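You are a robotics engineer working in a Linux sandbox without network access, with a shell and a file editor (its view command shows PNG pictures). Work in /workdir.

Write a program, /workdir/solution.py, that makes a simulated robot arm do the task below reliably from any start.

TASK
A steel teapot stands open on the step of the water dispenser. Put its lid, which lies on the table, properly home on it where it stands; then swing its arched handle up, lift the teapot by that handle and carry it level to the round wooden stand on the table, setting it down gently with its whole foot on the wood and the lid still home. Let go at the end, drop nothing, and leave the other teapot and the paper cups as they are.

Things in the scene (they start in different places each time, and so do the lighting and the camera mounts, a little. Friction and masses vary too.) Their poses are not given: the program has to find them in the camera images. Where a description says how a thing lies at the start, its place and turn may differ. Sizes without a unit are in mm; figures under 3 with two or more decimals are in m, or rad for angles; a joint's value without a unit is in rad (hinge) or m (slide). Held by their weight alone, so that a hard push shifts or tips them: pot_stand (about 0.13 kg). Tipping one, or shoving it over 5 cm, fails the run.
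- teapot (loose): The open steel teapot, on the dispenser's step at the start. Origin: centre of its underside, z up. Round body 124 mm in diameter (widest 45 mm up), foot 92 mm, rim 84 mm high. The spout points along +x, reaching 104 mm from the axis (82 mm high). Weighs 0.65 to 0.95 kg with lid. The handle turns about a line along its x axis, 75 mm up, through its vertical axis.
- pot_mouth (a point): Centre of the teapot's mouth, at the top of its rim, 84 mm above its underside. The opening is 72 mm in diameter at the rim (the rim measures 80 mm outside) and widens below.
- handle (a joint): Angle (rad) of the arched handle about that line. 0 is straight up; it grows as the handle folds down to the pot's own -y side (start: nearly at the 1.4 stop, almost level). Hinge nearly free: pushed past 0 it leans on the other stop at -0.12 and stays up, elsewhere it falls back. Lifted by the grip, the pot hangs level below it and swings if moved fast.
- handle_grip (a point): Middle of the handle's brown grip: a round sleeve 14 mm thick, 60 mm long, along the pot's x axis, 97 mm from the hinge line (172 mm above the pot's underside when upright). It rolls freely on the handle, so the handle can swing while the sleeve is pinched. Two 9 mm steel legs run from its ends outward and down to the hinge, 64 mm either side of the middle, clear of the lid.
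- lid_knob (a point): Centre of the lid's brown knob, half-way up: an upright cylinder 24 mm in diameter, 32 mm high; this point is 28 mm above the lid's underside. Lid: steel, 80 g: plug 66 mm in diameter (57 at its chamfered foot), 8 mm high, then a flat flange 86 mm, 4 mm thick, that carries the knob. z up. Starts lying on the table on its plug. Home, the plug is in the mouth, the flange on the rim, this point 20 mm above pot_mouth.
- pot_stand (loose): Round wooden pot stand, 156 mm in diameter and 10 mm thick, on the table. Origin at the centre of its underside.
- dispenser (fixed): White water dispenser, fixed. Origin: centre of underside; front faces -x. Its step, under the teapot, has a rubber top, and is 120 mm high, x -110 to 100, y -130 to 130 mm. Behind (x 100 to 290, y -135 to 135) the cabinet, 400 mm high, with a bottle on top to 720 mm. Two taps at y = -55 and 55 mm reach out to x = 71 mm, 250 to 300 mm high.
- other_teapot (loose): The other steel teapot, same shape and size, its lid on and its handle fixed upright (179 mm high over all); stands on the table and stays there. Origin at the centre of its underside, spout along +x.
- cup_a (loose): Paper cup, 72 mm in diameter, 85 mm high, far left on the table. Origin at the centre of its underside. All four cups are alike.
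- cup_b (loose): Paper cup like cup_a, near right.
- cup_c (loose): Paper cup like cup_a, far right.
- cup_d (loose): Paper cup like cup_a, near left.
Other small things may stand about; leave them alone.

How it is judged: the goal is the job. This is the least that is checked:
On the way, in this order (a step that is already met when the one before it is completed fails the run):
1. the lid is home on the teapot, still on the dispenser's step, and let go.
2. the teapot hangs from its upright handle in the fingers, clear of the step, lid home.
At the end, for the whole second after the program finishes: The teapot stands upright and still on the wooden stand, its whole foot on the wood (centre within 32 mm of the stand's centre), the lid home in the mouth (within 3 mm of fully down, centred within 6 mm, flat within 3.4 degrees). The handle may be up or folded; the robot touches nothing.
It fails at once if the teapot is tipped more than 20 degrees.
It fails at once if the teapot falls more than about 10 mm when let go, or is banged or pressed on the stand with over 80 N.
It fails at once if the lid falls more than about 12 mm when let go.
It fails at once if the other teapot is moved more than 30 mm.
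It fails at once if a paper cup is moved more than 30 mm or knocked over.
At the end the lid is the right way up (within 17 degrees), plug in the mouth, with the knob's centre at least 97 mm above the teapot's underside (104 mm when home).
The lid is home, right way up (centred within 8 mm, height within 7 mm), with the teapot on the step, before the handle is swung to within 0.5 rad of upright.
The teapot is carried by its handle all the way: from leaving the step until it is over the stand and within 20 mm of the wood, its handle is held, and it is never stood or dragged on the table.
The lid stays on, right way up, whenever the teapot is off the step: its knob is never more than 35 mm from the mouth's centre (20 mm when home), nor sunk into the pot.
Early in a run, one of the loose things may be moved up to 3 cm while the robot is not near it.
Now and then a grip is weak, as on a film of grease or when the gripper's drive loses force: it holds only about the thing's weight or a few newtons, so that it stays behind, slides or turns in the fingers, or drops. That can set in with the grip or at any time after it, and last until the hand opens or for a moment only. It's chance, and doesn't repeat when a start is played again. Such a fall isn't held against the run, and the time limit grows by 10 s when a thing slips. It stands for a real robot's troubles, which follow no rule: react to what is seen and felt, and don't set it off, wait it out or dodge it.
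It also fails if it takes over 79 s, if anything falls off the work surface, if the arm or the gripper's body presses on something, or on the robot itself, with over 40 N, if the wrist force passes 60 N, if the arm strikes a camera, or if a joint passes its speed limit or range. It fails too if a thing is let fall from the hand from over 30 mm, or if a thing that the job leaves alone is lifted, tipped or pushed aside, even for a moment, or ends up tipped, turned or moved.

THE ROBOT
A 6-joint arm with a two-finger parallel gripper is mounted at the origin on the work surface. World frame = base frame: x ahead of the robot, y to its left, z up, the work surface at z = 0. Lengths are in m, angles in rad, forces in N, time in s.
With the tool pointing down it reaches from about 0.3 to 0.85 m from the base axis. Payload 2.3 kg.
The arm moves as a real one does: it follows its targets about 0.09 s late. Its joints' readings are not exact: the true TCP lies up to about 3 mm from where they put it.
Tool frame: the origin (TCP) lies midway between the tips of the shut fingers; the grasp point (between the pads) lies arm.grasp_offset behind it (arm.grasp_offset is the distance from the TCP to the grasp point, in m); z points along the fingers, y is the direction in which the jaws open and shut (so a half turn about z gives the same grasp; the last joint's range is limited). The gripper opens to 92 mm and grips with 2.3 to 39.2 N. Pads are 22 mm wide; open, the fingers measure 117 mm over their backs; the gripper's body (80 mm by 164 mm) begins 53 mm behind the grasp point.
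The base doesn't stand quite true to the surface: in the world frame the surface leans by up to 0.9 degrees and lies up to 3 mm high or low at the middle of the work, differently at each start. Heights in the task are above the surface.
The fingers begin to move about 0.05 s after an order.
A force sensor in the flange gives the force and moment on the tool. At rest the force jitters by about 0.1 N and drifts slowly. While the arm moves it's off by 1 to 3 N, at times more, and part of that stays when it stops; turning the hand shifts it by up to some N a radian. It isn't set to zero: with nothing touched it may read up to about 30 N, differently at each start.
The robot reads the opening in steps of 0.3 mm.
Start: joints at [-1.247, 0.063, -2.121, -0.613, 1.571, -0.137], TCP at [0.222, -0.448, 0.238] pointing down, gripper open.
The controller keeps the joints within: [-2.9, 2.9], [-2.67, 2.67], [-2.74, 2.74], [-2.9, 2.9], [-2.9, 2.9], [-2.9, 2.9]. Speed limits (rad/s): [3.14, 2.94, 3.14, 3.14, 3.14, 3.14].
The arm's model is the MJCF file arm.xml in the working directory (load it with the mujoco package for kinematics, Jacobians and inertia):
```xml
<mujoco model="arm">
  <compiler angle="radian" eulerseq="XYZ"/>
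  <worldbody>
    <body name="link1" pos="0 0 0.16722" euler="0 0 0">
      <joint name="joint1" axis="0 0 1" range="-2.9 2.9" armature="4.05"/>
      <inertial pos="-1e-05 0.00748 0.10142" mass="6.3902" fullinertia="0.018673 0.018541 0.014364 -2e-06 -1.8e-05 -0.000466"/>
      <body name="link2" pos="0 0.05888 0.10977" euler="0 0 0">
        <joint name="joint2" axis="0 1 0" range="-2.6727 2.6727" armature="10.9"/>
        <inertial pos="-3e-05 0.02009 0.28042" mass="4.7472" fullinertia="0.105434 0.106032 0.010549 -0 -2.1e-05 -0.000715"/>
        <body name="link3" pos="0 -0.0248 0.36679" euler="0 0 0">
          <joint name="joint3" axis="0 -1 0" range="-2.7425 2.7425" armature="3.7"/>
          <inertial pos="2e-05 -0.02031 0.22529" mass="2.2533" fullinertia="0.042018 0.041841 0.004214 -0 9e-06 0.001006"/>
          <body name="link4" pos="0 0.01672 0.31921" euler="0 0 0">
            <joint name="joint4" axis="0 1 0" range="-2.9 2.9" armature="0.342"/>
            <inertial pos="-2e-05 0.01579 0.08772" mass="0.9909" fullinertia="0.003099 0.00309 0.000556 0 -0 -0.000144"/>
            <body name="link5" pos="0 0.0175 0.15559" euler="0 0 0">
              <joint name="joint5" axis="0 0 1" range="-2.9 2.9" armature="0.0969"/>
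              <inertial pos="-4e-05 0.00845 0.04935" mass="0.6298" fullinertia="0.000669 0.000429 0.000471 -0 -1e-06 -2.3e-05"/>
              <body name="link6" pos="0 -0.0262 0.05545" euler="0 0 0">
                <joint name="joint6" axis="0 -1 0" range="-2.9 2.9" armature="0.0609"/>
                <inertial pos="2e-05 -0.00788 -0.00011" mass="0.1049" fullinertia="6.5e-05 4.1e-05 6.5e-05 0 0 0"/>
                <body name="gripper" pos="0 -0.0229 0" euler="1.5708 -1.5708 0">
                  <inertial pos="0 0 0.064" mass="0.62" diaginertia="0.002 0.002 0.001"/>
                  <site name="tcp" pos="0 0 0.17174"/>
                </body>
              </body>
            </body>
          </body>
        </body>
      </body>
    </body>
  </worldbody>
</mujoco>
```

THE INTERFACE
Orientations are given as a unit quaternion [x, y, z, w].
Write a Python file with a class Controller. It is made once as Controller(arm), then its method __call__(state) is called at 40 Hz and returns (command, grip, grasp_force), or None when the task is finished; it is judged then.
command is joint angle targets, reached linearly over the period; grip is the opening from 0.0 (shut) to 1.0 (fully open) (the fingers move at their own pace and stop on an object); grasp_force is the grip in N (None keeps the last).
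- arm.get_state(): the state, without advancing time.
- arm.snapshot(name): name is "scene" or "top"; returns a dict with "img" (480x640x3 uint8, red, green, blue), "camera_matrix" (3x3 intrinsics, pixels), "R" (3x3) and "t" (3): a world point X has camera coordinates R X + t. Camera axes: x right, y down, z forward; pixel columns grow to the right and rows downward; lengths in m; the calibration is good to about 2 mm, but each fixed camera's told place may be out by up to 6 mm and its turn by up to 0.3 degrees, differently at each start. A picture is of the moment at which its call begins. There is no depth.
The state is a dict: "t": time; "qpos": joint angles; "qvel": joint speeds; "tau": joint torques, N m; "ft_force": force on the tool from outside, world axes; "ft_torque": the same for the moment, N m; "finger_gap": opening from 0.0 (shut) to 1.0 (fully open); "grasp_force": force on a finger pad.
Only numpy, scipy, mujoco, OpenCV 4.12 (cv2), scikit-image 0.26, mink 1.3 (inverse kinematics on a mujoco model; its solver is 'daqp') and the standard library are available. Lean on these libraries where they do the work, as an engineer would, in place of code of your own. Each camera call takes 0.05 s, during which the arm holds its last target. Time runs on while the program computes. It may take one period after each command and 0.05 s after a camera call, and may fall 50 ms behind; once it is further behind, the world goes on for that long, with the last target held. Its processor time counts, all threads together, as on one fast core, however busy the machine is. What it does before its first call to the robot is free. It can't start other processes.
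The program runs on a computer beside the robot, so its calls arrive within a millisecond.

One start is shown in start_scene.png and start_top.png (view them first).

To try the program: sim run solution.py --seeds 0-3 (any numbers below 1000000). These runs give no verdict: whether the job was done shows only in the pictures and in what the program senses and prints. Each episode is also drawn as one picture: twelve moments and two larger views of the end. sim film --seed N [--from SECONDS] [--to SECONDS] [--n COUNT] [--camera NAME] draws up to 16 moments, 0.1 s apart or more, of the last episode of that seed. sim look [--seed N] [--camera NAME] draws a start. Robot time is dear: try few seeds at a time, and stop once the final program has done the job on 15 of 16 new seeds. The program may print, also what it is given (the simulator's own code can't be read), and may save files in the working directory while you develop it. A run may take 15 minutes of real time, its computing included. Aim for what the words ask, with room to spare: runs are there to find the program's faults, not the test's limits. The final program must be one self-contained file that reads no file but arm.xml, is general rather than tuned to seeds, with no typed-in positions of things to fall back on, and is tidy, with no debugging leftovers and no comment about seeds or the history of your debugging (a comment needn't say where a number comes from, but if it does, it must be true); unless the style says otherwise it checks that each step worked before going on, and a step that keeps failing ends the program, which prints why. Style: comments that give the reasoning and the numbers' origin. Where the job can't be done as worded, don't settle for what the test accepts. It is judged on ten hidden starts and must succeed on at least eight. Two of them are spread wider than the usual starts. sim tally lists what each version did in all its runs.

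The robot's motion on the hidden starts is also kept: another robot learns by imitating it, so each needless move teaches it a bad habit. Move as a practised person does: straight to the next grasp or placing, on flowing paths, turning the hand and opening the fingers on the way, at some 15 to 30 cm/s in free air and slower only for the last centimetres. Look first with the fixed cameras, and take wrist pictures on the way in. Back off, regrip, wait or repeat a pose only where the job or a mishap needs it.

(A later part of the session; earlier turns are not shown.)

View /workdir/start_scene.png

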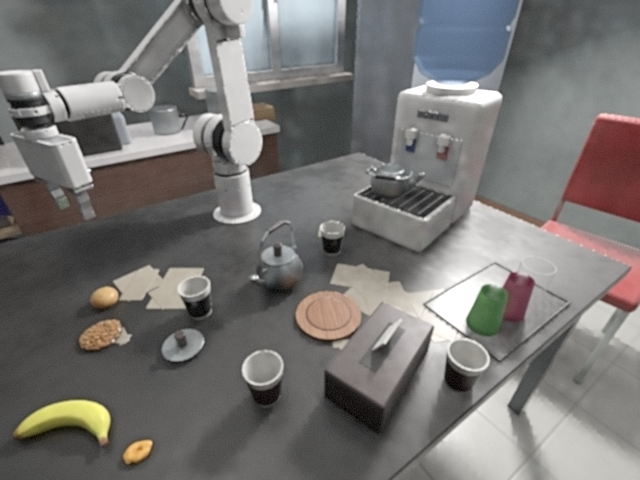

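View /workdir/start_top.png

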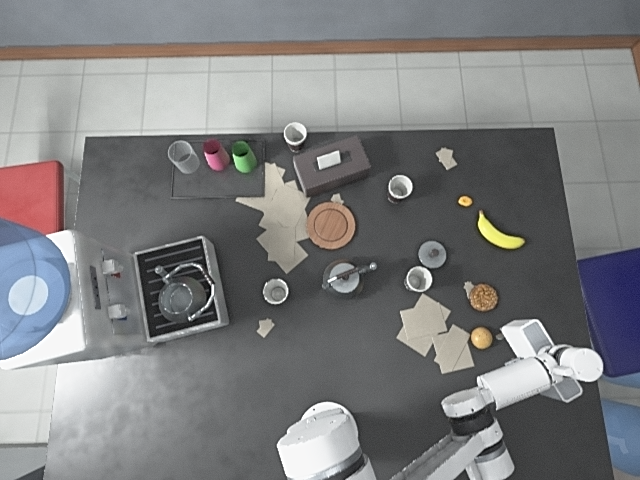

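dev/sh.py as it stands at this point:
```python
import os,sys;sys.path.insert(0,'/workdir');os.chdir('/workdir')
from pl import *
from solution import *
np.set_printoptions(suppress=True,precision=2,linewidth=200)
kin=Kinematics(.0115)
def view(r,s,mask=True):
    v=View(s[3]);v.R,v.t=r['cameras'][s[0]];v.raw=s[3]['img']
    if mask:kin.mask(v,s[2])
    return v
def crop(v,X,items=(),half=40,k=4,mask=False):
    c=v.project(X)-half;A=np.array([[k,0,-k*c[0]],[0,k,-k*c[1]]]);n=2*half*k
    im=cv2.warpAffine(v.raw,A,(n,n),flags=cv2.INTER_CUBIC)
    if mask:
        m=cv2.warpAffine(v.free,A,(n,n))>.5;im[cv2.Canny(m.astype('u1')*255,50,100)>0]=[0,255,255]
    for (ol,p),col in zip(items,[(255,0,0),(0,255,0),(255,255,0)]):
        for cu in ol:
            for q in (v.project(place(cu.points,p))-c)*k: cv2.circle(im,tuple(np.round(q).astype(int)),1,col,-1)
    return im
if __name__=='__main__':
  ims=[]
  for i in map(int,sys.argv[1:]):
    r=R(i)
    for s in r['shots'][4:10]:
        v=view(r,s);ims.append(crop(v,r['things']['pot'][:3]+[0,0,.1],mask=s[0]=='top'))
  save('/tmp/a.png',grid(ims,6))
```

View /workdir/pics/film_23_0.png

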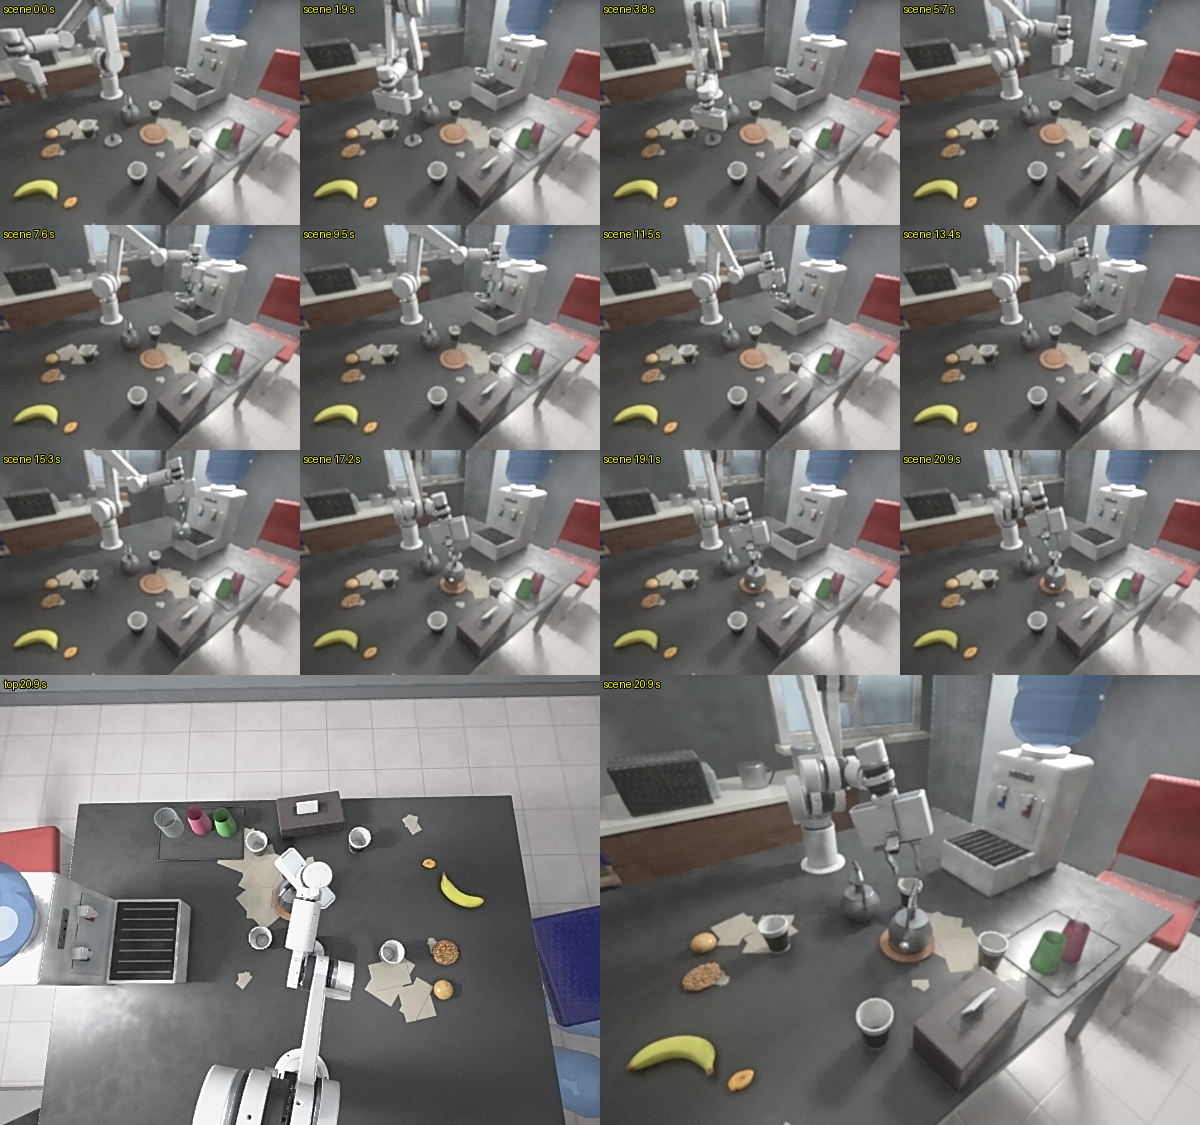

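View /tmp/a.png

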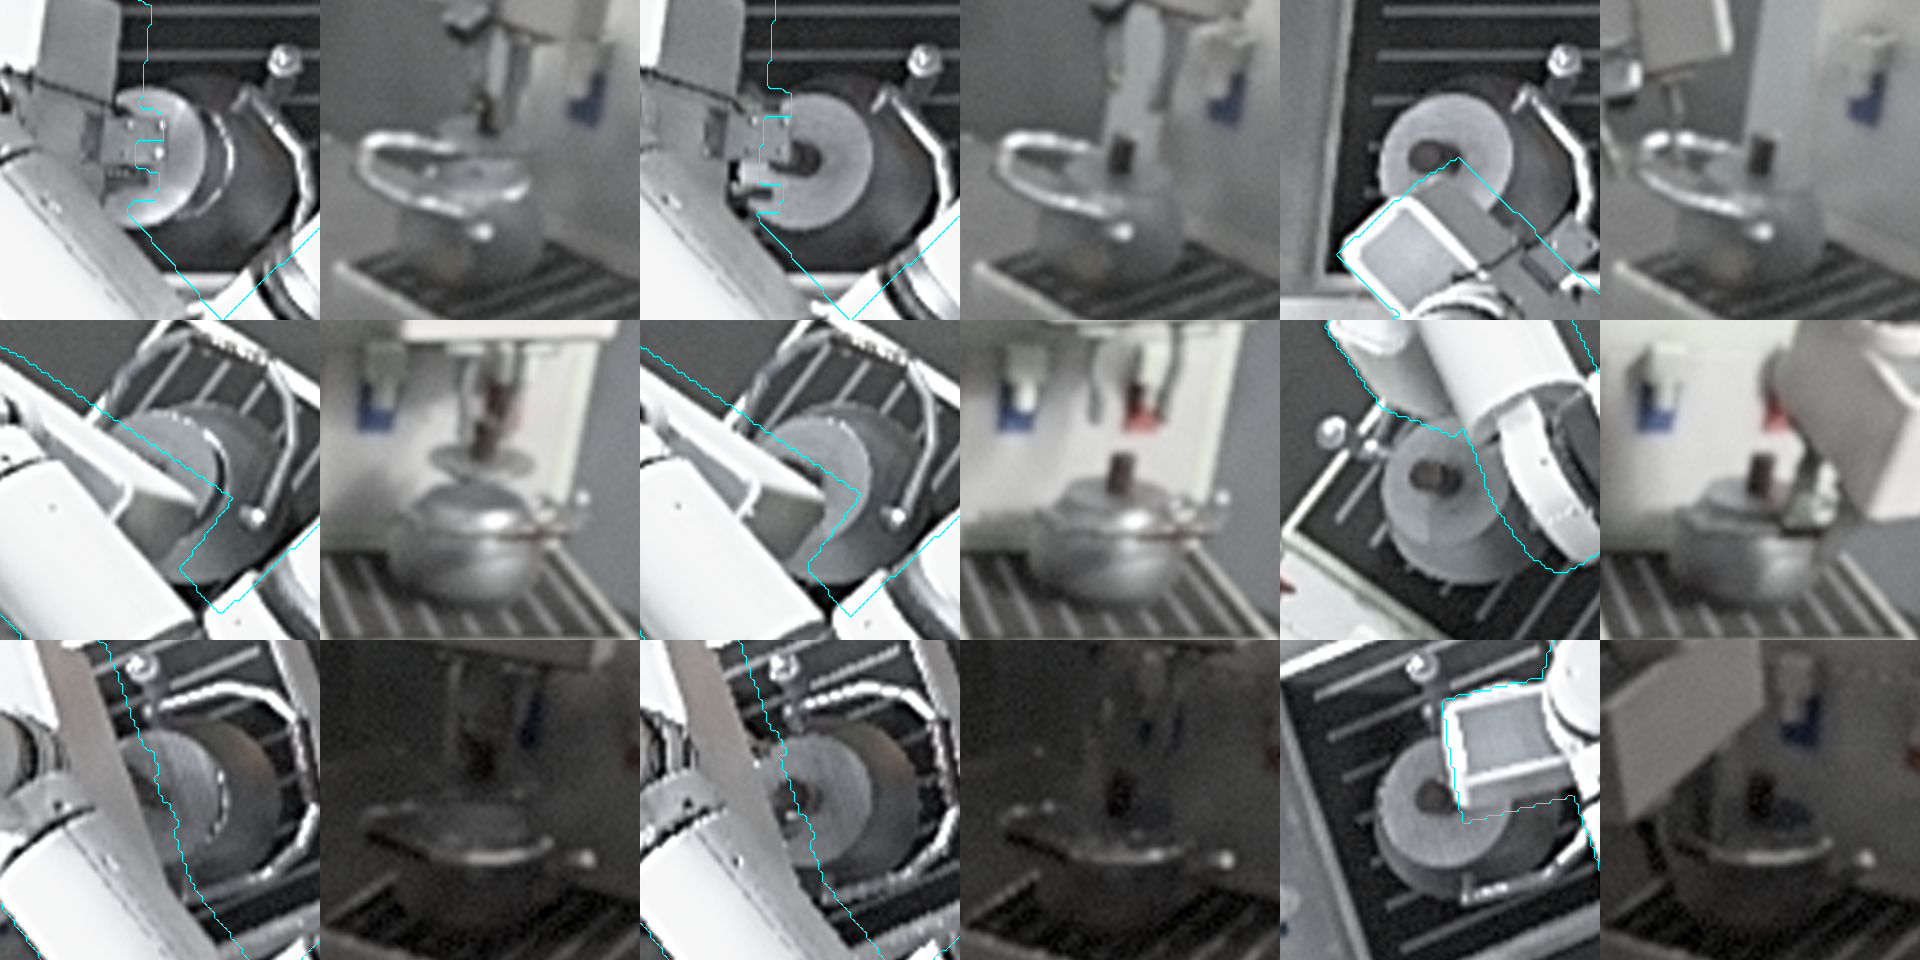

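```bash
cd /workdir/dev; cat > e1.py <<'E'
from sh import *
ims=[]
for i in map(int,sys.argv[1:]):
    r=R(i);pot=r['things']['pot'];print('seed',i,'table',r['table']*1e3)
    for s in r['shots']:
        v=view(r,s,False);g=kin.frame(s[2]['qpos'])[0];o=f'{s[0]:6}{s[1]:10} t={s[2]["t"]:.1f} mean={v.raw.mean():.0f}'
        if s[0]=='top':
            ol,c=kin.hand_outline(v,s[2]['qpos']);sh,q=v.sight(ol,np.r_[c,0]);o+=f' hand {(v.at_height(v.project(c)+sh,c[2])-c)[:2]*1e3} {q:.2f}'
            kin.mask(v,s[2])
            if s[1]=='hover':
                p0=np.r_[g-[0,0,.036],0];p,q=v.fit(LID[:1],p0,.012);o+=f' lid-hand {(p-p0)[:2]*1e3} {q:.2f} lid-pot {(p-pot)[:2]*1e3}'
            if s[1] in('release','close2'):
                p,q=v.fit(LIDDED_TOP,pot,.012);o+=f' lid-pot {(p-pot)[:2]*1e3} {q:.2f}'
            if s[1] in('close','hover','release','close2'):
                p,q=v.fit(OPEN_POT[1:],pot,.006,.02);o+=f' pot {(p-pot)*1e3} {q:.2f}'
            print(o)
        elif i==2: ims.append(v.raw)
    for tag,z in(('touch',pot[2]+.112),('down',r['things']['stand'][2]+.182)):
        l=[l for l in r['log'] if l[1]==tag][0];print(tag,'z err',(l[3][2]-z)*1e3)
    for l in r['log']:
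        if l[1]=='touch':print('   ',(l[3]-l[2][:3])*1e3,l[0]['ft_force'])
save('/tmp/a.png',grid(ims,3))
E
python e1.py 0 1 2
```

View /tmp/a.png

```text
seed 0 table [ 1.08 -0.77 10.92]
top   survey/look t=0.0 mean=137 hand [ 0.24 -0.29] 0.60
top   close      t=2.9 mean=132 hand [0.36 0.65] 0.61 pot [-0.37  0.19  0.    5.  ] 0.72
top   hover      t=7.2 mean=130 hand [1.52 8.26] 0.48 lid-hand [1.5  6.38] 0.37 lid-pot [1.32 5.37] pot [ 0.19  0.    0.   12.5 ] 0.41
top   release    t=9.7 mean=129 hand [0.97 7.8 ] 0.48 lid-pot [0.56 0.56] 0.46 pot [0.56 0.19 0.   7.5 ] 0.43
top   close2     t=11.3 mean=132 hand [0.97 7.12] 0.42 lid-pot [2.06 2.06] 0.52 pot [-0.19 -0.19  0.   17.5 ] 0.45
top   open       t=19.5 mean=134 hand [2.64 1.58] 0.53
touch z err 3.4970223409458434
down z err 2.0033783364711844
    [0. 0. 0.] [ -1.24  -5.41 -25.34]
    [ 0.07  0.04 -0.13] [ -1.34  -5.98 -24.47]
    [ 0.16  0.08 -0.2 ] [ -1.19  -6.28 -24.16]
    [ 0.13  0.07 -0.25] [ -1.16  -6.39 -24.18]
    [ 0.15  0.07 -0.23] [ -1.43  -6.19 -23.98]
    [ 0.15  0.07 -0.25] [ -1.18  -6.09 -24.07]
    [ 0.14  0.08 -0.23] [ -1.19  -6.13 -23.96]
    [ 0.15  0.06 -0.24] [ -1.18  -6.07 -23.98]
seed 1 table [  4.24 -10.15   1.13]
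top   survey/look t=0.0 mean=114 hand [0.26 0.22] 0.59
top   close      t=4.0 mean=116 hand [2.47 5.31] 0.51 pot [ 0.56 -0.38  0.    5.  ] 0.57
top   hover      t=7.4 mean=114 hand [-0.81  6.99] 0.53 lid-hand [ 1.31 -5.06] 0.25 lid-pot [ 1.21 -5.82] pot [  2.25   1.13   0.   -30.  ] 0.38
top   release    t=10.1 mean=114 hand [-0.79  7.15] 0.54 lid-pot [ 2.25 -0.56] 0.26 pot [  1.88   0.75   0.   -22.5 ] 0.38
top   close2     t=12.2 mean=110 hand [1.8  6.06] 0.55 lid-pot [0.94 0.56] 0.35 pot [ -1.5   0.    0.  -52.5] 0.17
top   open       t=20.9 mean=108 hand [1.13 4.88] 0.49
touch z err 0.9757223790061442
down z err 0.5223998853822187
    [0. 0. 0.] [  4.48 -13.99  -4.55]
    [ 0.16  0.13 -0.02] [  4.39 -13.96  -3.7 ]
    [ 0.28  0.23 -0.01] [  4.54 -13.65  -3.83]
    [ 0.27  0.25 -0.03] [  4.59 -13.9   -3.68]
    [ 0.26  0.24 -0.04] [  4.66 -13.95  -3.5 ]
    [ 0.28  0.24 -0.02] [  4.78 -13.77  -3.58]
    [ 0.27  0.24 -0.03] [  4.45 -14.08  -3.64]
    [ 0.29  0.26 -0.  ] [  4.63 -13.91  -3.53]
seed 2 table [-2.49  3.49 12.49]
top   survey/look t=0.0 mean=131 hand [1.38 1.02] 0.62
top   close      t=3.4 mean=127 hand [1.15 4.7 ] 0.57 pot [  0.     0.94   0.   -12.5 ] 0.72
top   hover      t=6.6 mean=127 hand [0.26 8.24] 0.49 lid-hand [-0.94 -6.56] 0.27 lid-pot [-1.21 -7.27] pot [-0.19  0.19  0.    5.  ] 0.65
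top   release    t=9.3 mean=127 hand [0.55 8.38] 0.47 lid-pot [ 1.5  -0.19] 0.30 pot [-0.19 -0.38  0.    0.  ] 0.66
top   close2     t=11.4 mean=127 hand [-0.54  6.32] 0.56 lid-pot [0.75 0.19] 0.53 pot [ 0.19  0.37  0.   20.  ] 0.39
top   open       t=18.9 mean=130 hand [2.86 4.44] 0.54
touch z err 0.7405053350591217
down z err 0.11696714588865786
    [0. 0. 0.] [ -1.95  -7.44 -20.52]
    [0.2  0.13 0.02] [ -1.96  -7.38 -20.09]
    [ 0.32  0.22 -0.02] [ -2.02  -7.4  -19.75]
    [ 0.33  0.22 -0.03] [ -2.02  -7.53 -18.81]
    [ 0.34  0.22 -0.02] [ -2.15  -7.45 -19.01]
    [ 0.34  0.25 -0.  ] [ -2.25  -7.68 -19.22]
    [ 0.35  0.22 -0.02] [ -2.18  -7.46 -19.47]
    [ 0.33  0.22 -0.  ] [ -2.16  -7.61 -19.48]
```

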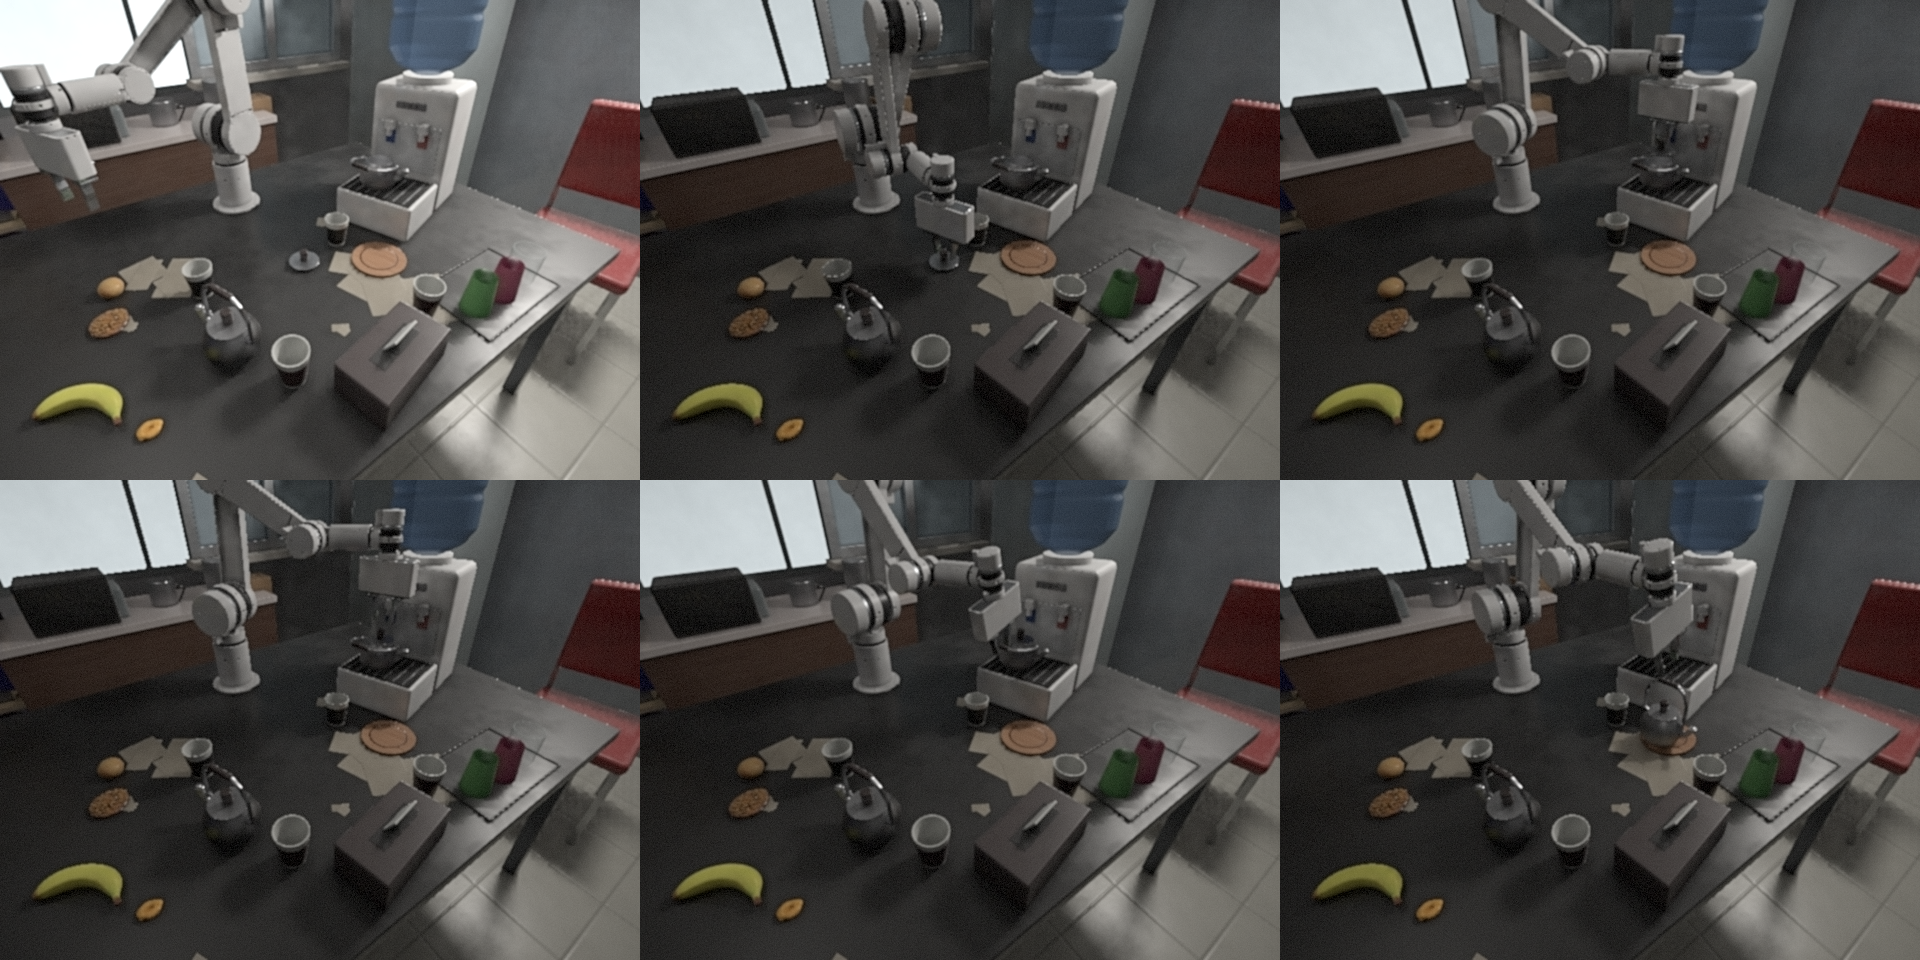

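```bash
cd /workdir/dev; cat > e2.py <<'E'
from sh import *
ims=[]
for i in map(int,sys.argv[1:]):
    r=R(i);pot=r['things']['pot']
    for s in r['shots']:
        if s[0]!='top' or s[1]=='release':continue
        v=view(r,s,False);ol,c=kin.hand_outline(v,s[2]['qpos']);o=f'{i} {s[1]:12}{c}'
        for k in(0,1):
            sh,q=v.sight(ol[k:k+1],np.r_[c,0]);o+=f' {sh} {q:.2f}'
        print(o)
        ims.append(crop(v,c,[(ol,np.r_[c,0])],half=48))
save('/tmp/a.png',grid(ims,5))
# straightness of the table's far edge
for i in (0,1,3,4,7):
  v=View(L(i)['top'][0]);g=v.images['grey'];P=[]
  for y in np.arange(-.65,.7,.05):
    X=np.c_[np.arange(.9,1.02,.0005),np.full(240,y),np.zeros(240)];p=v.sample(g,v.project(X)[None])[0];d=p[8:]-p[:-8];P.append(X[d.argmax()+4,0])
  print((np.array(P)*1e3).round())
E
python e2.py 0 1 2
```

View /tmp/a.png

```text
0 survey/look [ 0.22 -0.45  0.4 ] [ 0.38 -0.5 ] 0.59 [0.25 0.12] 0.63
0 close       [ 0.49 -0.2   0.19] [-0.12  0.  ] 0.62 [-2.  0.] 0.66
0 hover       [0.38 0.45 0.42] [-3.12  0.  ] 0.43 [-4.5  -1.25] 0.64
0 close2      [0.27 0.35 0.36] [-3.38 -0.5 ] 0.37 [-3.75  0.12] 0.53
0 open        [ 0.53 -0.03  0.4 ] [-0.75 -1.  ] 0.53 [-2.88 -0.75] 0.57
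1 survey/look [ 0.22 -0.45  0.4 ] [-0.5  -0.12] 0.58 [-0.12 -0.12] 0.63
1 close       [0.65 0.13 0.18] [-2.12 -0.75] 0.55 [-1.38 -0.5 ] 0.47
1 hover       [0.42 0.47 0.41] [-3.5  0. ] 0.48 [-3.88  0.75] 0.65
1 close2      [0.55 0.42 0.35] [-2.5  -0.88] 0.52 [-2.75 -0.38] 0.65
1 open        [ 0.61 -0.12  0.39] [-2.12 -1.5 ] 0.42 [-2.38  0.5 ] 0.63
2 survey/look [ 0.22 -0.45  0.4 ] [ 0.25 -0.25] 0.61 [-0.62 -0.62] 0.63
2 close       [0.45 0.01 0.19] [-1.75 -1.38] 0.56 [-2.88  0.12] 0.65
2 hover       [0.38 0.35 0.42] [-3.88 -0.25] 0.39 [-4.62  0.62] 0.70
2 close2      [0.4  0.22 0.36] [-2.62  0.12] 0.54 [-3.5   0.88] 0.64
2 open        [0.58 0.14 0.4 ] [-2.   -0.75] 0.56 [ 0.62 -3.38] 0.58
[948. 949. 948. 949. 950. 948. 950. 951. 952. 950. 982. 976. 973. 967. 961. 955. 953. 955. 956. 955. 955. 957. 957. 956. 958. 959. 958.]
[938. 936. 938. 937. 936. 937. 936. 938. 936. 961. 963. 935. 933. 966. 938. 936. 938. 915. 938. 937. 939. 938. 939. 938. 940. 939. 937.]
[949. 951. 951. 950. 950. 951. 951. 950. 949. 952. 951. 950. 950. 949. 952. 951. 950. 949. 952. 951. 950. 950. 951. 952. 951. 950. 950.]
[938. 938. 938. 937. 937. 936. 939. 939. 938. 938. 957. 944. 940. 940. 940. 939. 939. 939. 942. 941. 941. 941. 940. 940. 942. 943. 942.]
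[946. 946. 947. 946. 948. 947. 946. 948. 947. 946. 949. 978. 973. 964. 955. 950. 949. 948. 951. 950. 949. 951. 950. 949. 951. 951. 950.]
```

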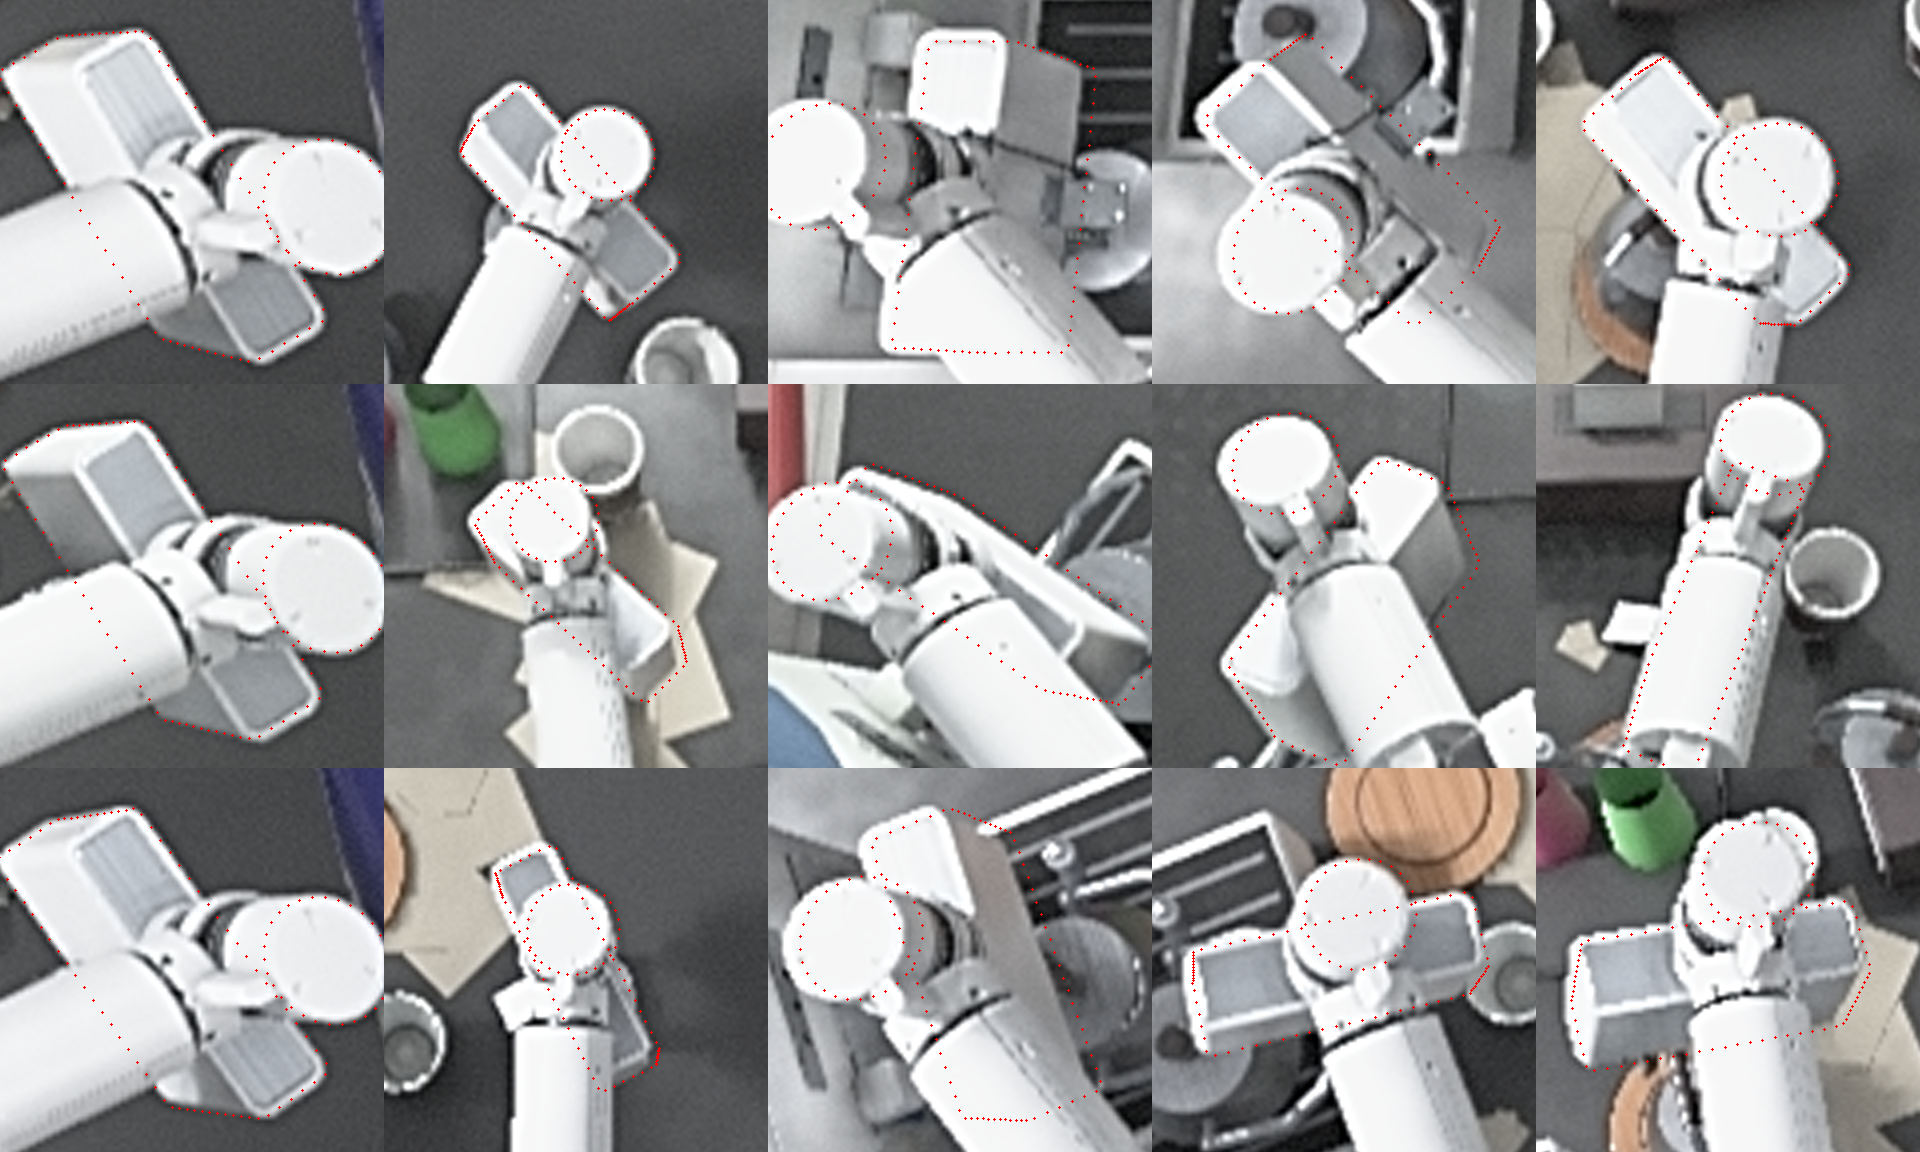

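```bash
cd /workdir/dev; cat > e3.py <<'E'
from sh import *
ims=[]
def side(v,g,Rt):
    n=v.eye-g;n[2]=0;n/=np.linalg.norm(n);e=np.cross(UP,n)
    a,b=np.meshgrid(np.arange(-.11,.11,.0005),np.arange(.32,-.06,-.0005));X=g+a[...,None]*e+b[...,None]*UP
    return cv2.remap(v.raw,v.project(X).astype('f4'),None,cv2.INTER_CUBIC)
def gr(im):
    im=(im*1.3).clip(0,255).astype('u1');im[::40,::4]=[255,0,0];im[640,:]=im[:,220]=[0,255,0];return im
A=[];B=[]
for i in range(20):
    d=L(i);v=View(d['scene'][0]);v.raw=d['scene'][0]['img'];g,Rt=kin.frame(d['state']['qpos']);A.append(side(v,g,Rt));B.append(side(v,np.zeros(3),0))
ims=[gr(np.mean(A,0)),gr(np.mean(B,0))]
for i,k in((0,3),(1,3),(1,7),(2,3),(2,7),(0,7)):
    r=R(i);s=r['shots'][k];v=view(r,s);ims.append(gr(side(v,*kin.frame(s[2]['qpos']))))
save('/tmp/a.png',grid(ims,4))
E
python e3.py
```

View /tmp/a.png

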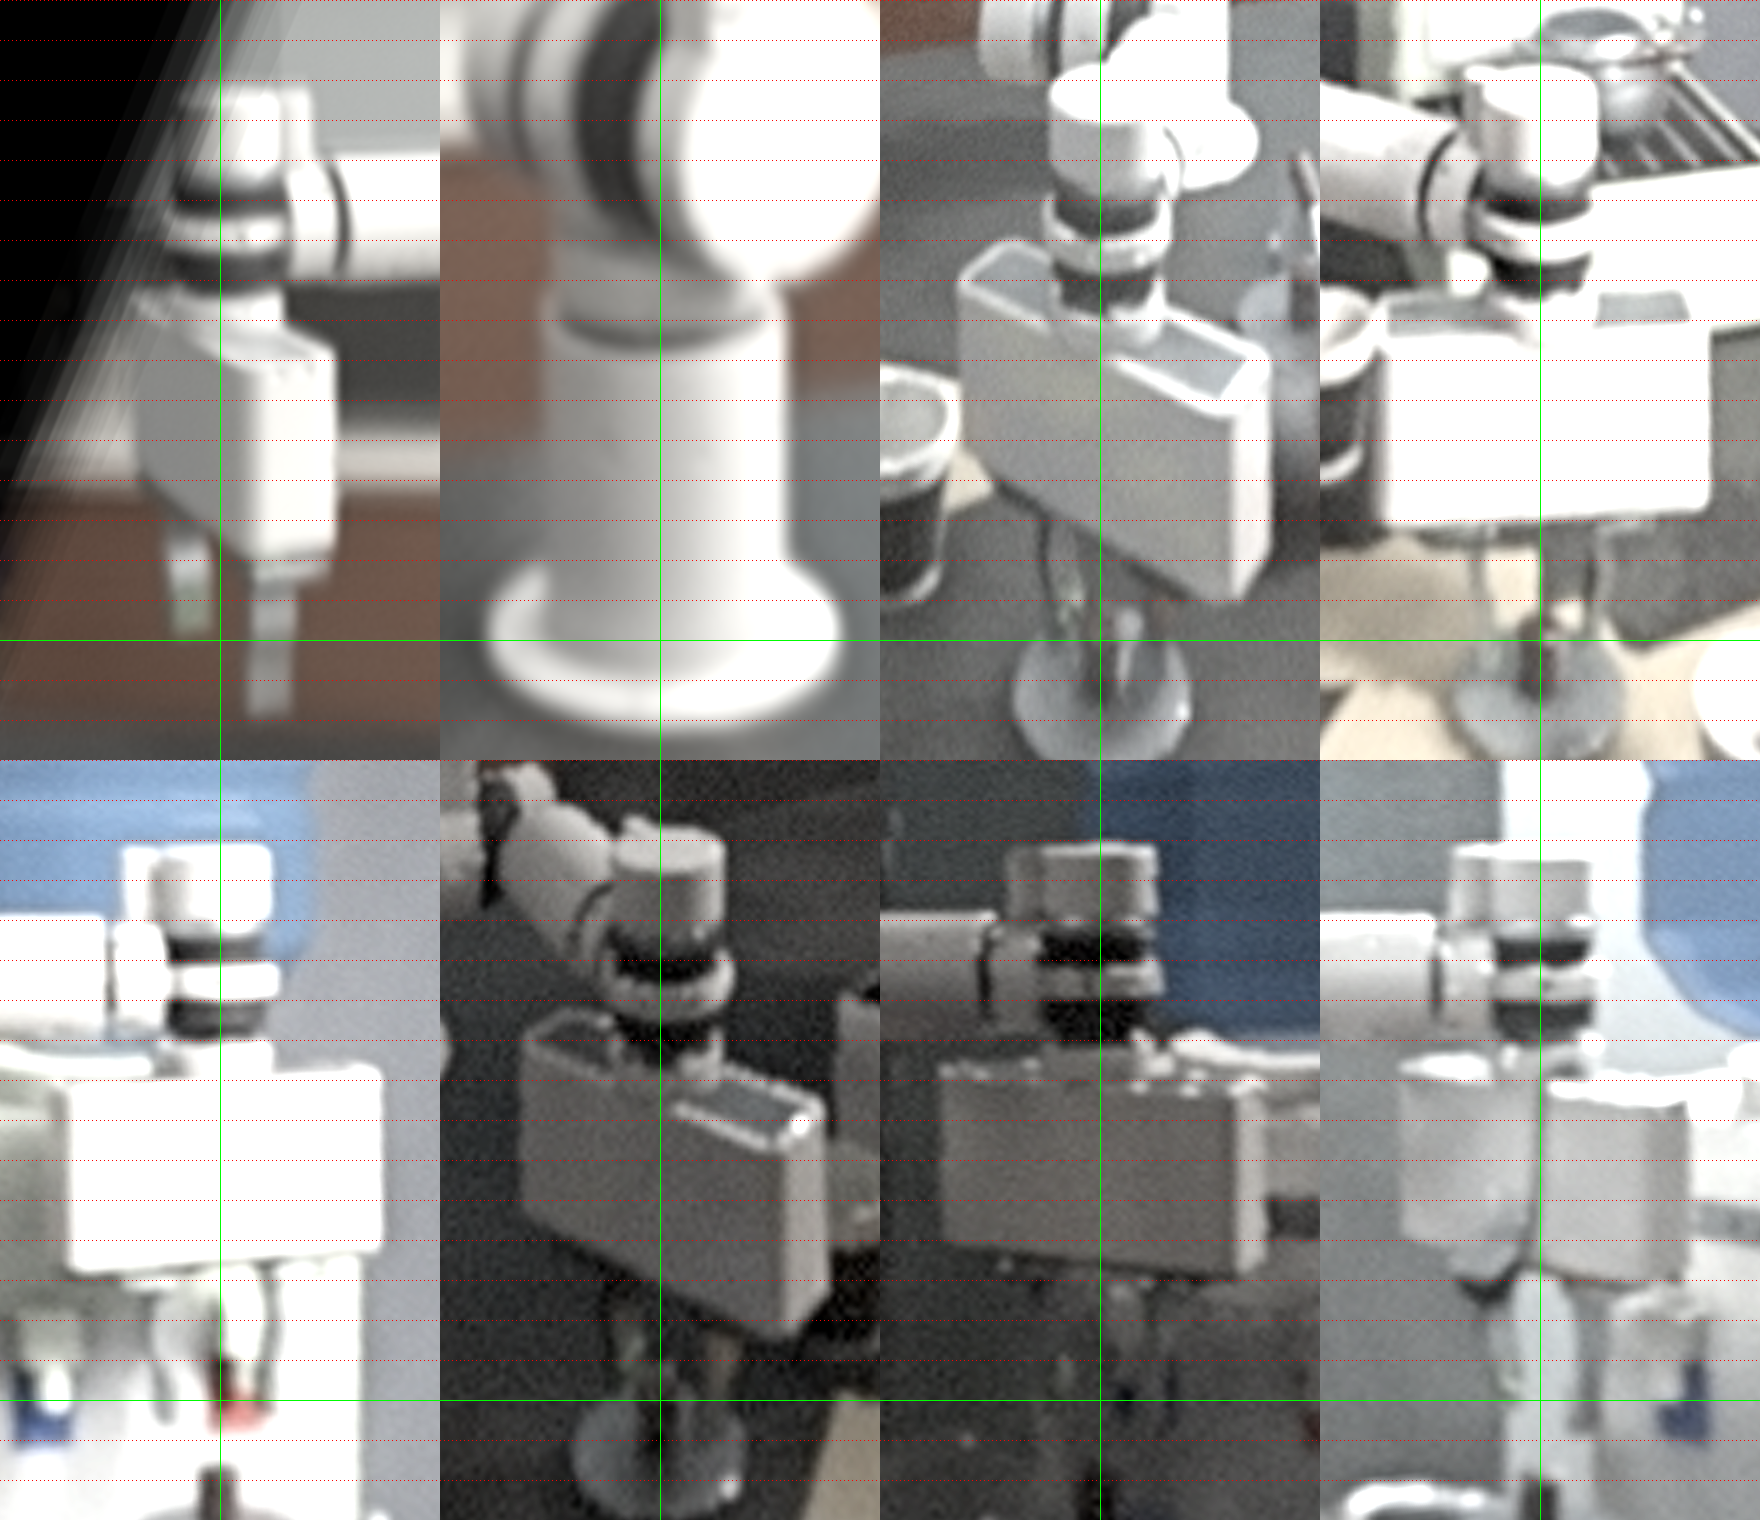

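```bash
cd /workdir/dev; cat > e4.py <<'E'
from sh import *
from scipy.optimize import minimize
def ol(v,q,x):
    hx,hy0,hy1,z0,z1,cr,cz=x;p,Rt=kin.frame(q)
    C=np.vstack([block((-hx,-hy0,-z0),(hx,hy0,-z0),(2,2,1)),block((-hx,-hy1,-z1),(hx,hy1,-z1),(2,2,1))])@Rt.T+p
    h=cv2.convexHull(v.project(C).astype('f4'),returnPoints=False)[:,0];c=p-.15*Rt[:,2]
    return [polyline(C[np.r_[h,h[0]]]-c,'edge',.008),circle(cr,-(cz-.15)*Rt[:,2],'edge',n=30,weight=.7)],np.r_[c,0]
D=[(i,view(R(i),s,False),s[2]['qpos']) for i in range(3) for s in R(i)['shots'] if s[0]=='top']
x=np.array([.0226,.081,.079,.068,.162,.0283,.272])
for it in range(4):
    F=[v.sight(*ol(v,q,x)) for i,v,q in D];sh=np.array([f[0] for f in F]).reshape(3,-1,2)
    print(x*1e3,np.mean([f[1] for f in F]));
    if it in(0,3):print((sh-sh[:,:1]).reshape(3,-1))
    S=sh.reshape(-1,2)
    def f(y):
        t=0
        for (i,v,q),s in zip(D,S):
            o,p=ol(v,q,x+np.r_[y,0]*.001);p[:3]+=s@v.R[:2]*(v.R[2]@p[:3]+v.t[2])/v.K[0,0];t-=v.score(o,p)[0]
        return t
    o=minimize(f,np.zeros(6),method='Nelder-Mead',options=dict(maxfev=150,initial_simplex=np.vstack([np.zeros(6),np.eye(6)*1.5])));x=x+np.r_[o.x,0]*.001
E
python e4.py
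```

```text
[ 22.6  81.   79.   68.  162.   28.3 272. ] 0.54207927
[[ 0.    0.    0.75  0.75 -0.62  0.   -0.62  0.12 -1.12 -0.38  0.   -0.5 ]
 [ 0.    0.   -0.25  0.25  0.12  1.25 -0.12  1.25  0.12  1.25 -1.12  2.  ]
 [ 0.    0.   -0.12  0.75 -1.12  1.12 -0.88  0.88 -1.38  1.5  -0.88  0.5 ]]
[ 22.12  80.35  80.85  68.55 162.6   28.18 272.  ] 0.5488278
[ 22.03  80.33  80.76  67.97 163.06  28.2  272.  ] 0.54912925
[ 22.02  80.39  80.75  68.13 163.19  28.3  272.  ] 0.5491256
[[ 0.    0.    0.5   0.   -0.75 -0.38 -0.62 -0.5  -1.   -0.62  0.12 -0.75]
 [ 0.    0.   -0.12  0.25  0.25  1.    0.12  1.12  0.12  1.25 -1.    2.25]
 [ 0.    0.    0.38  0.62 -0.38  1.38 -0.25  1.5  -0.75  1.88 -0.25  0.62]]
```

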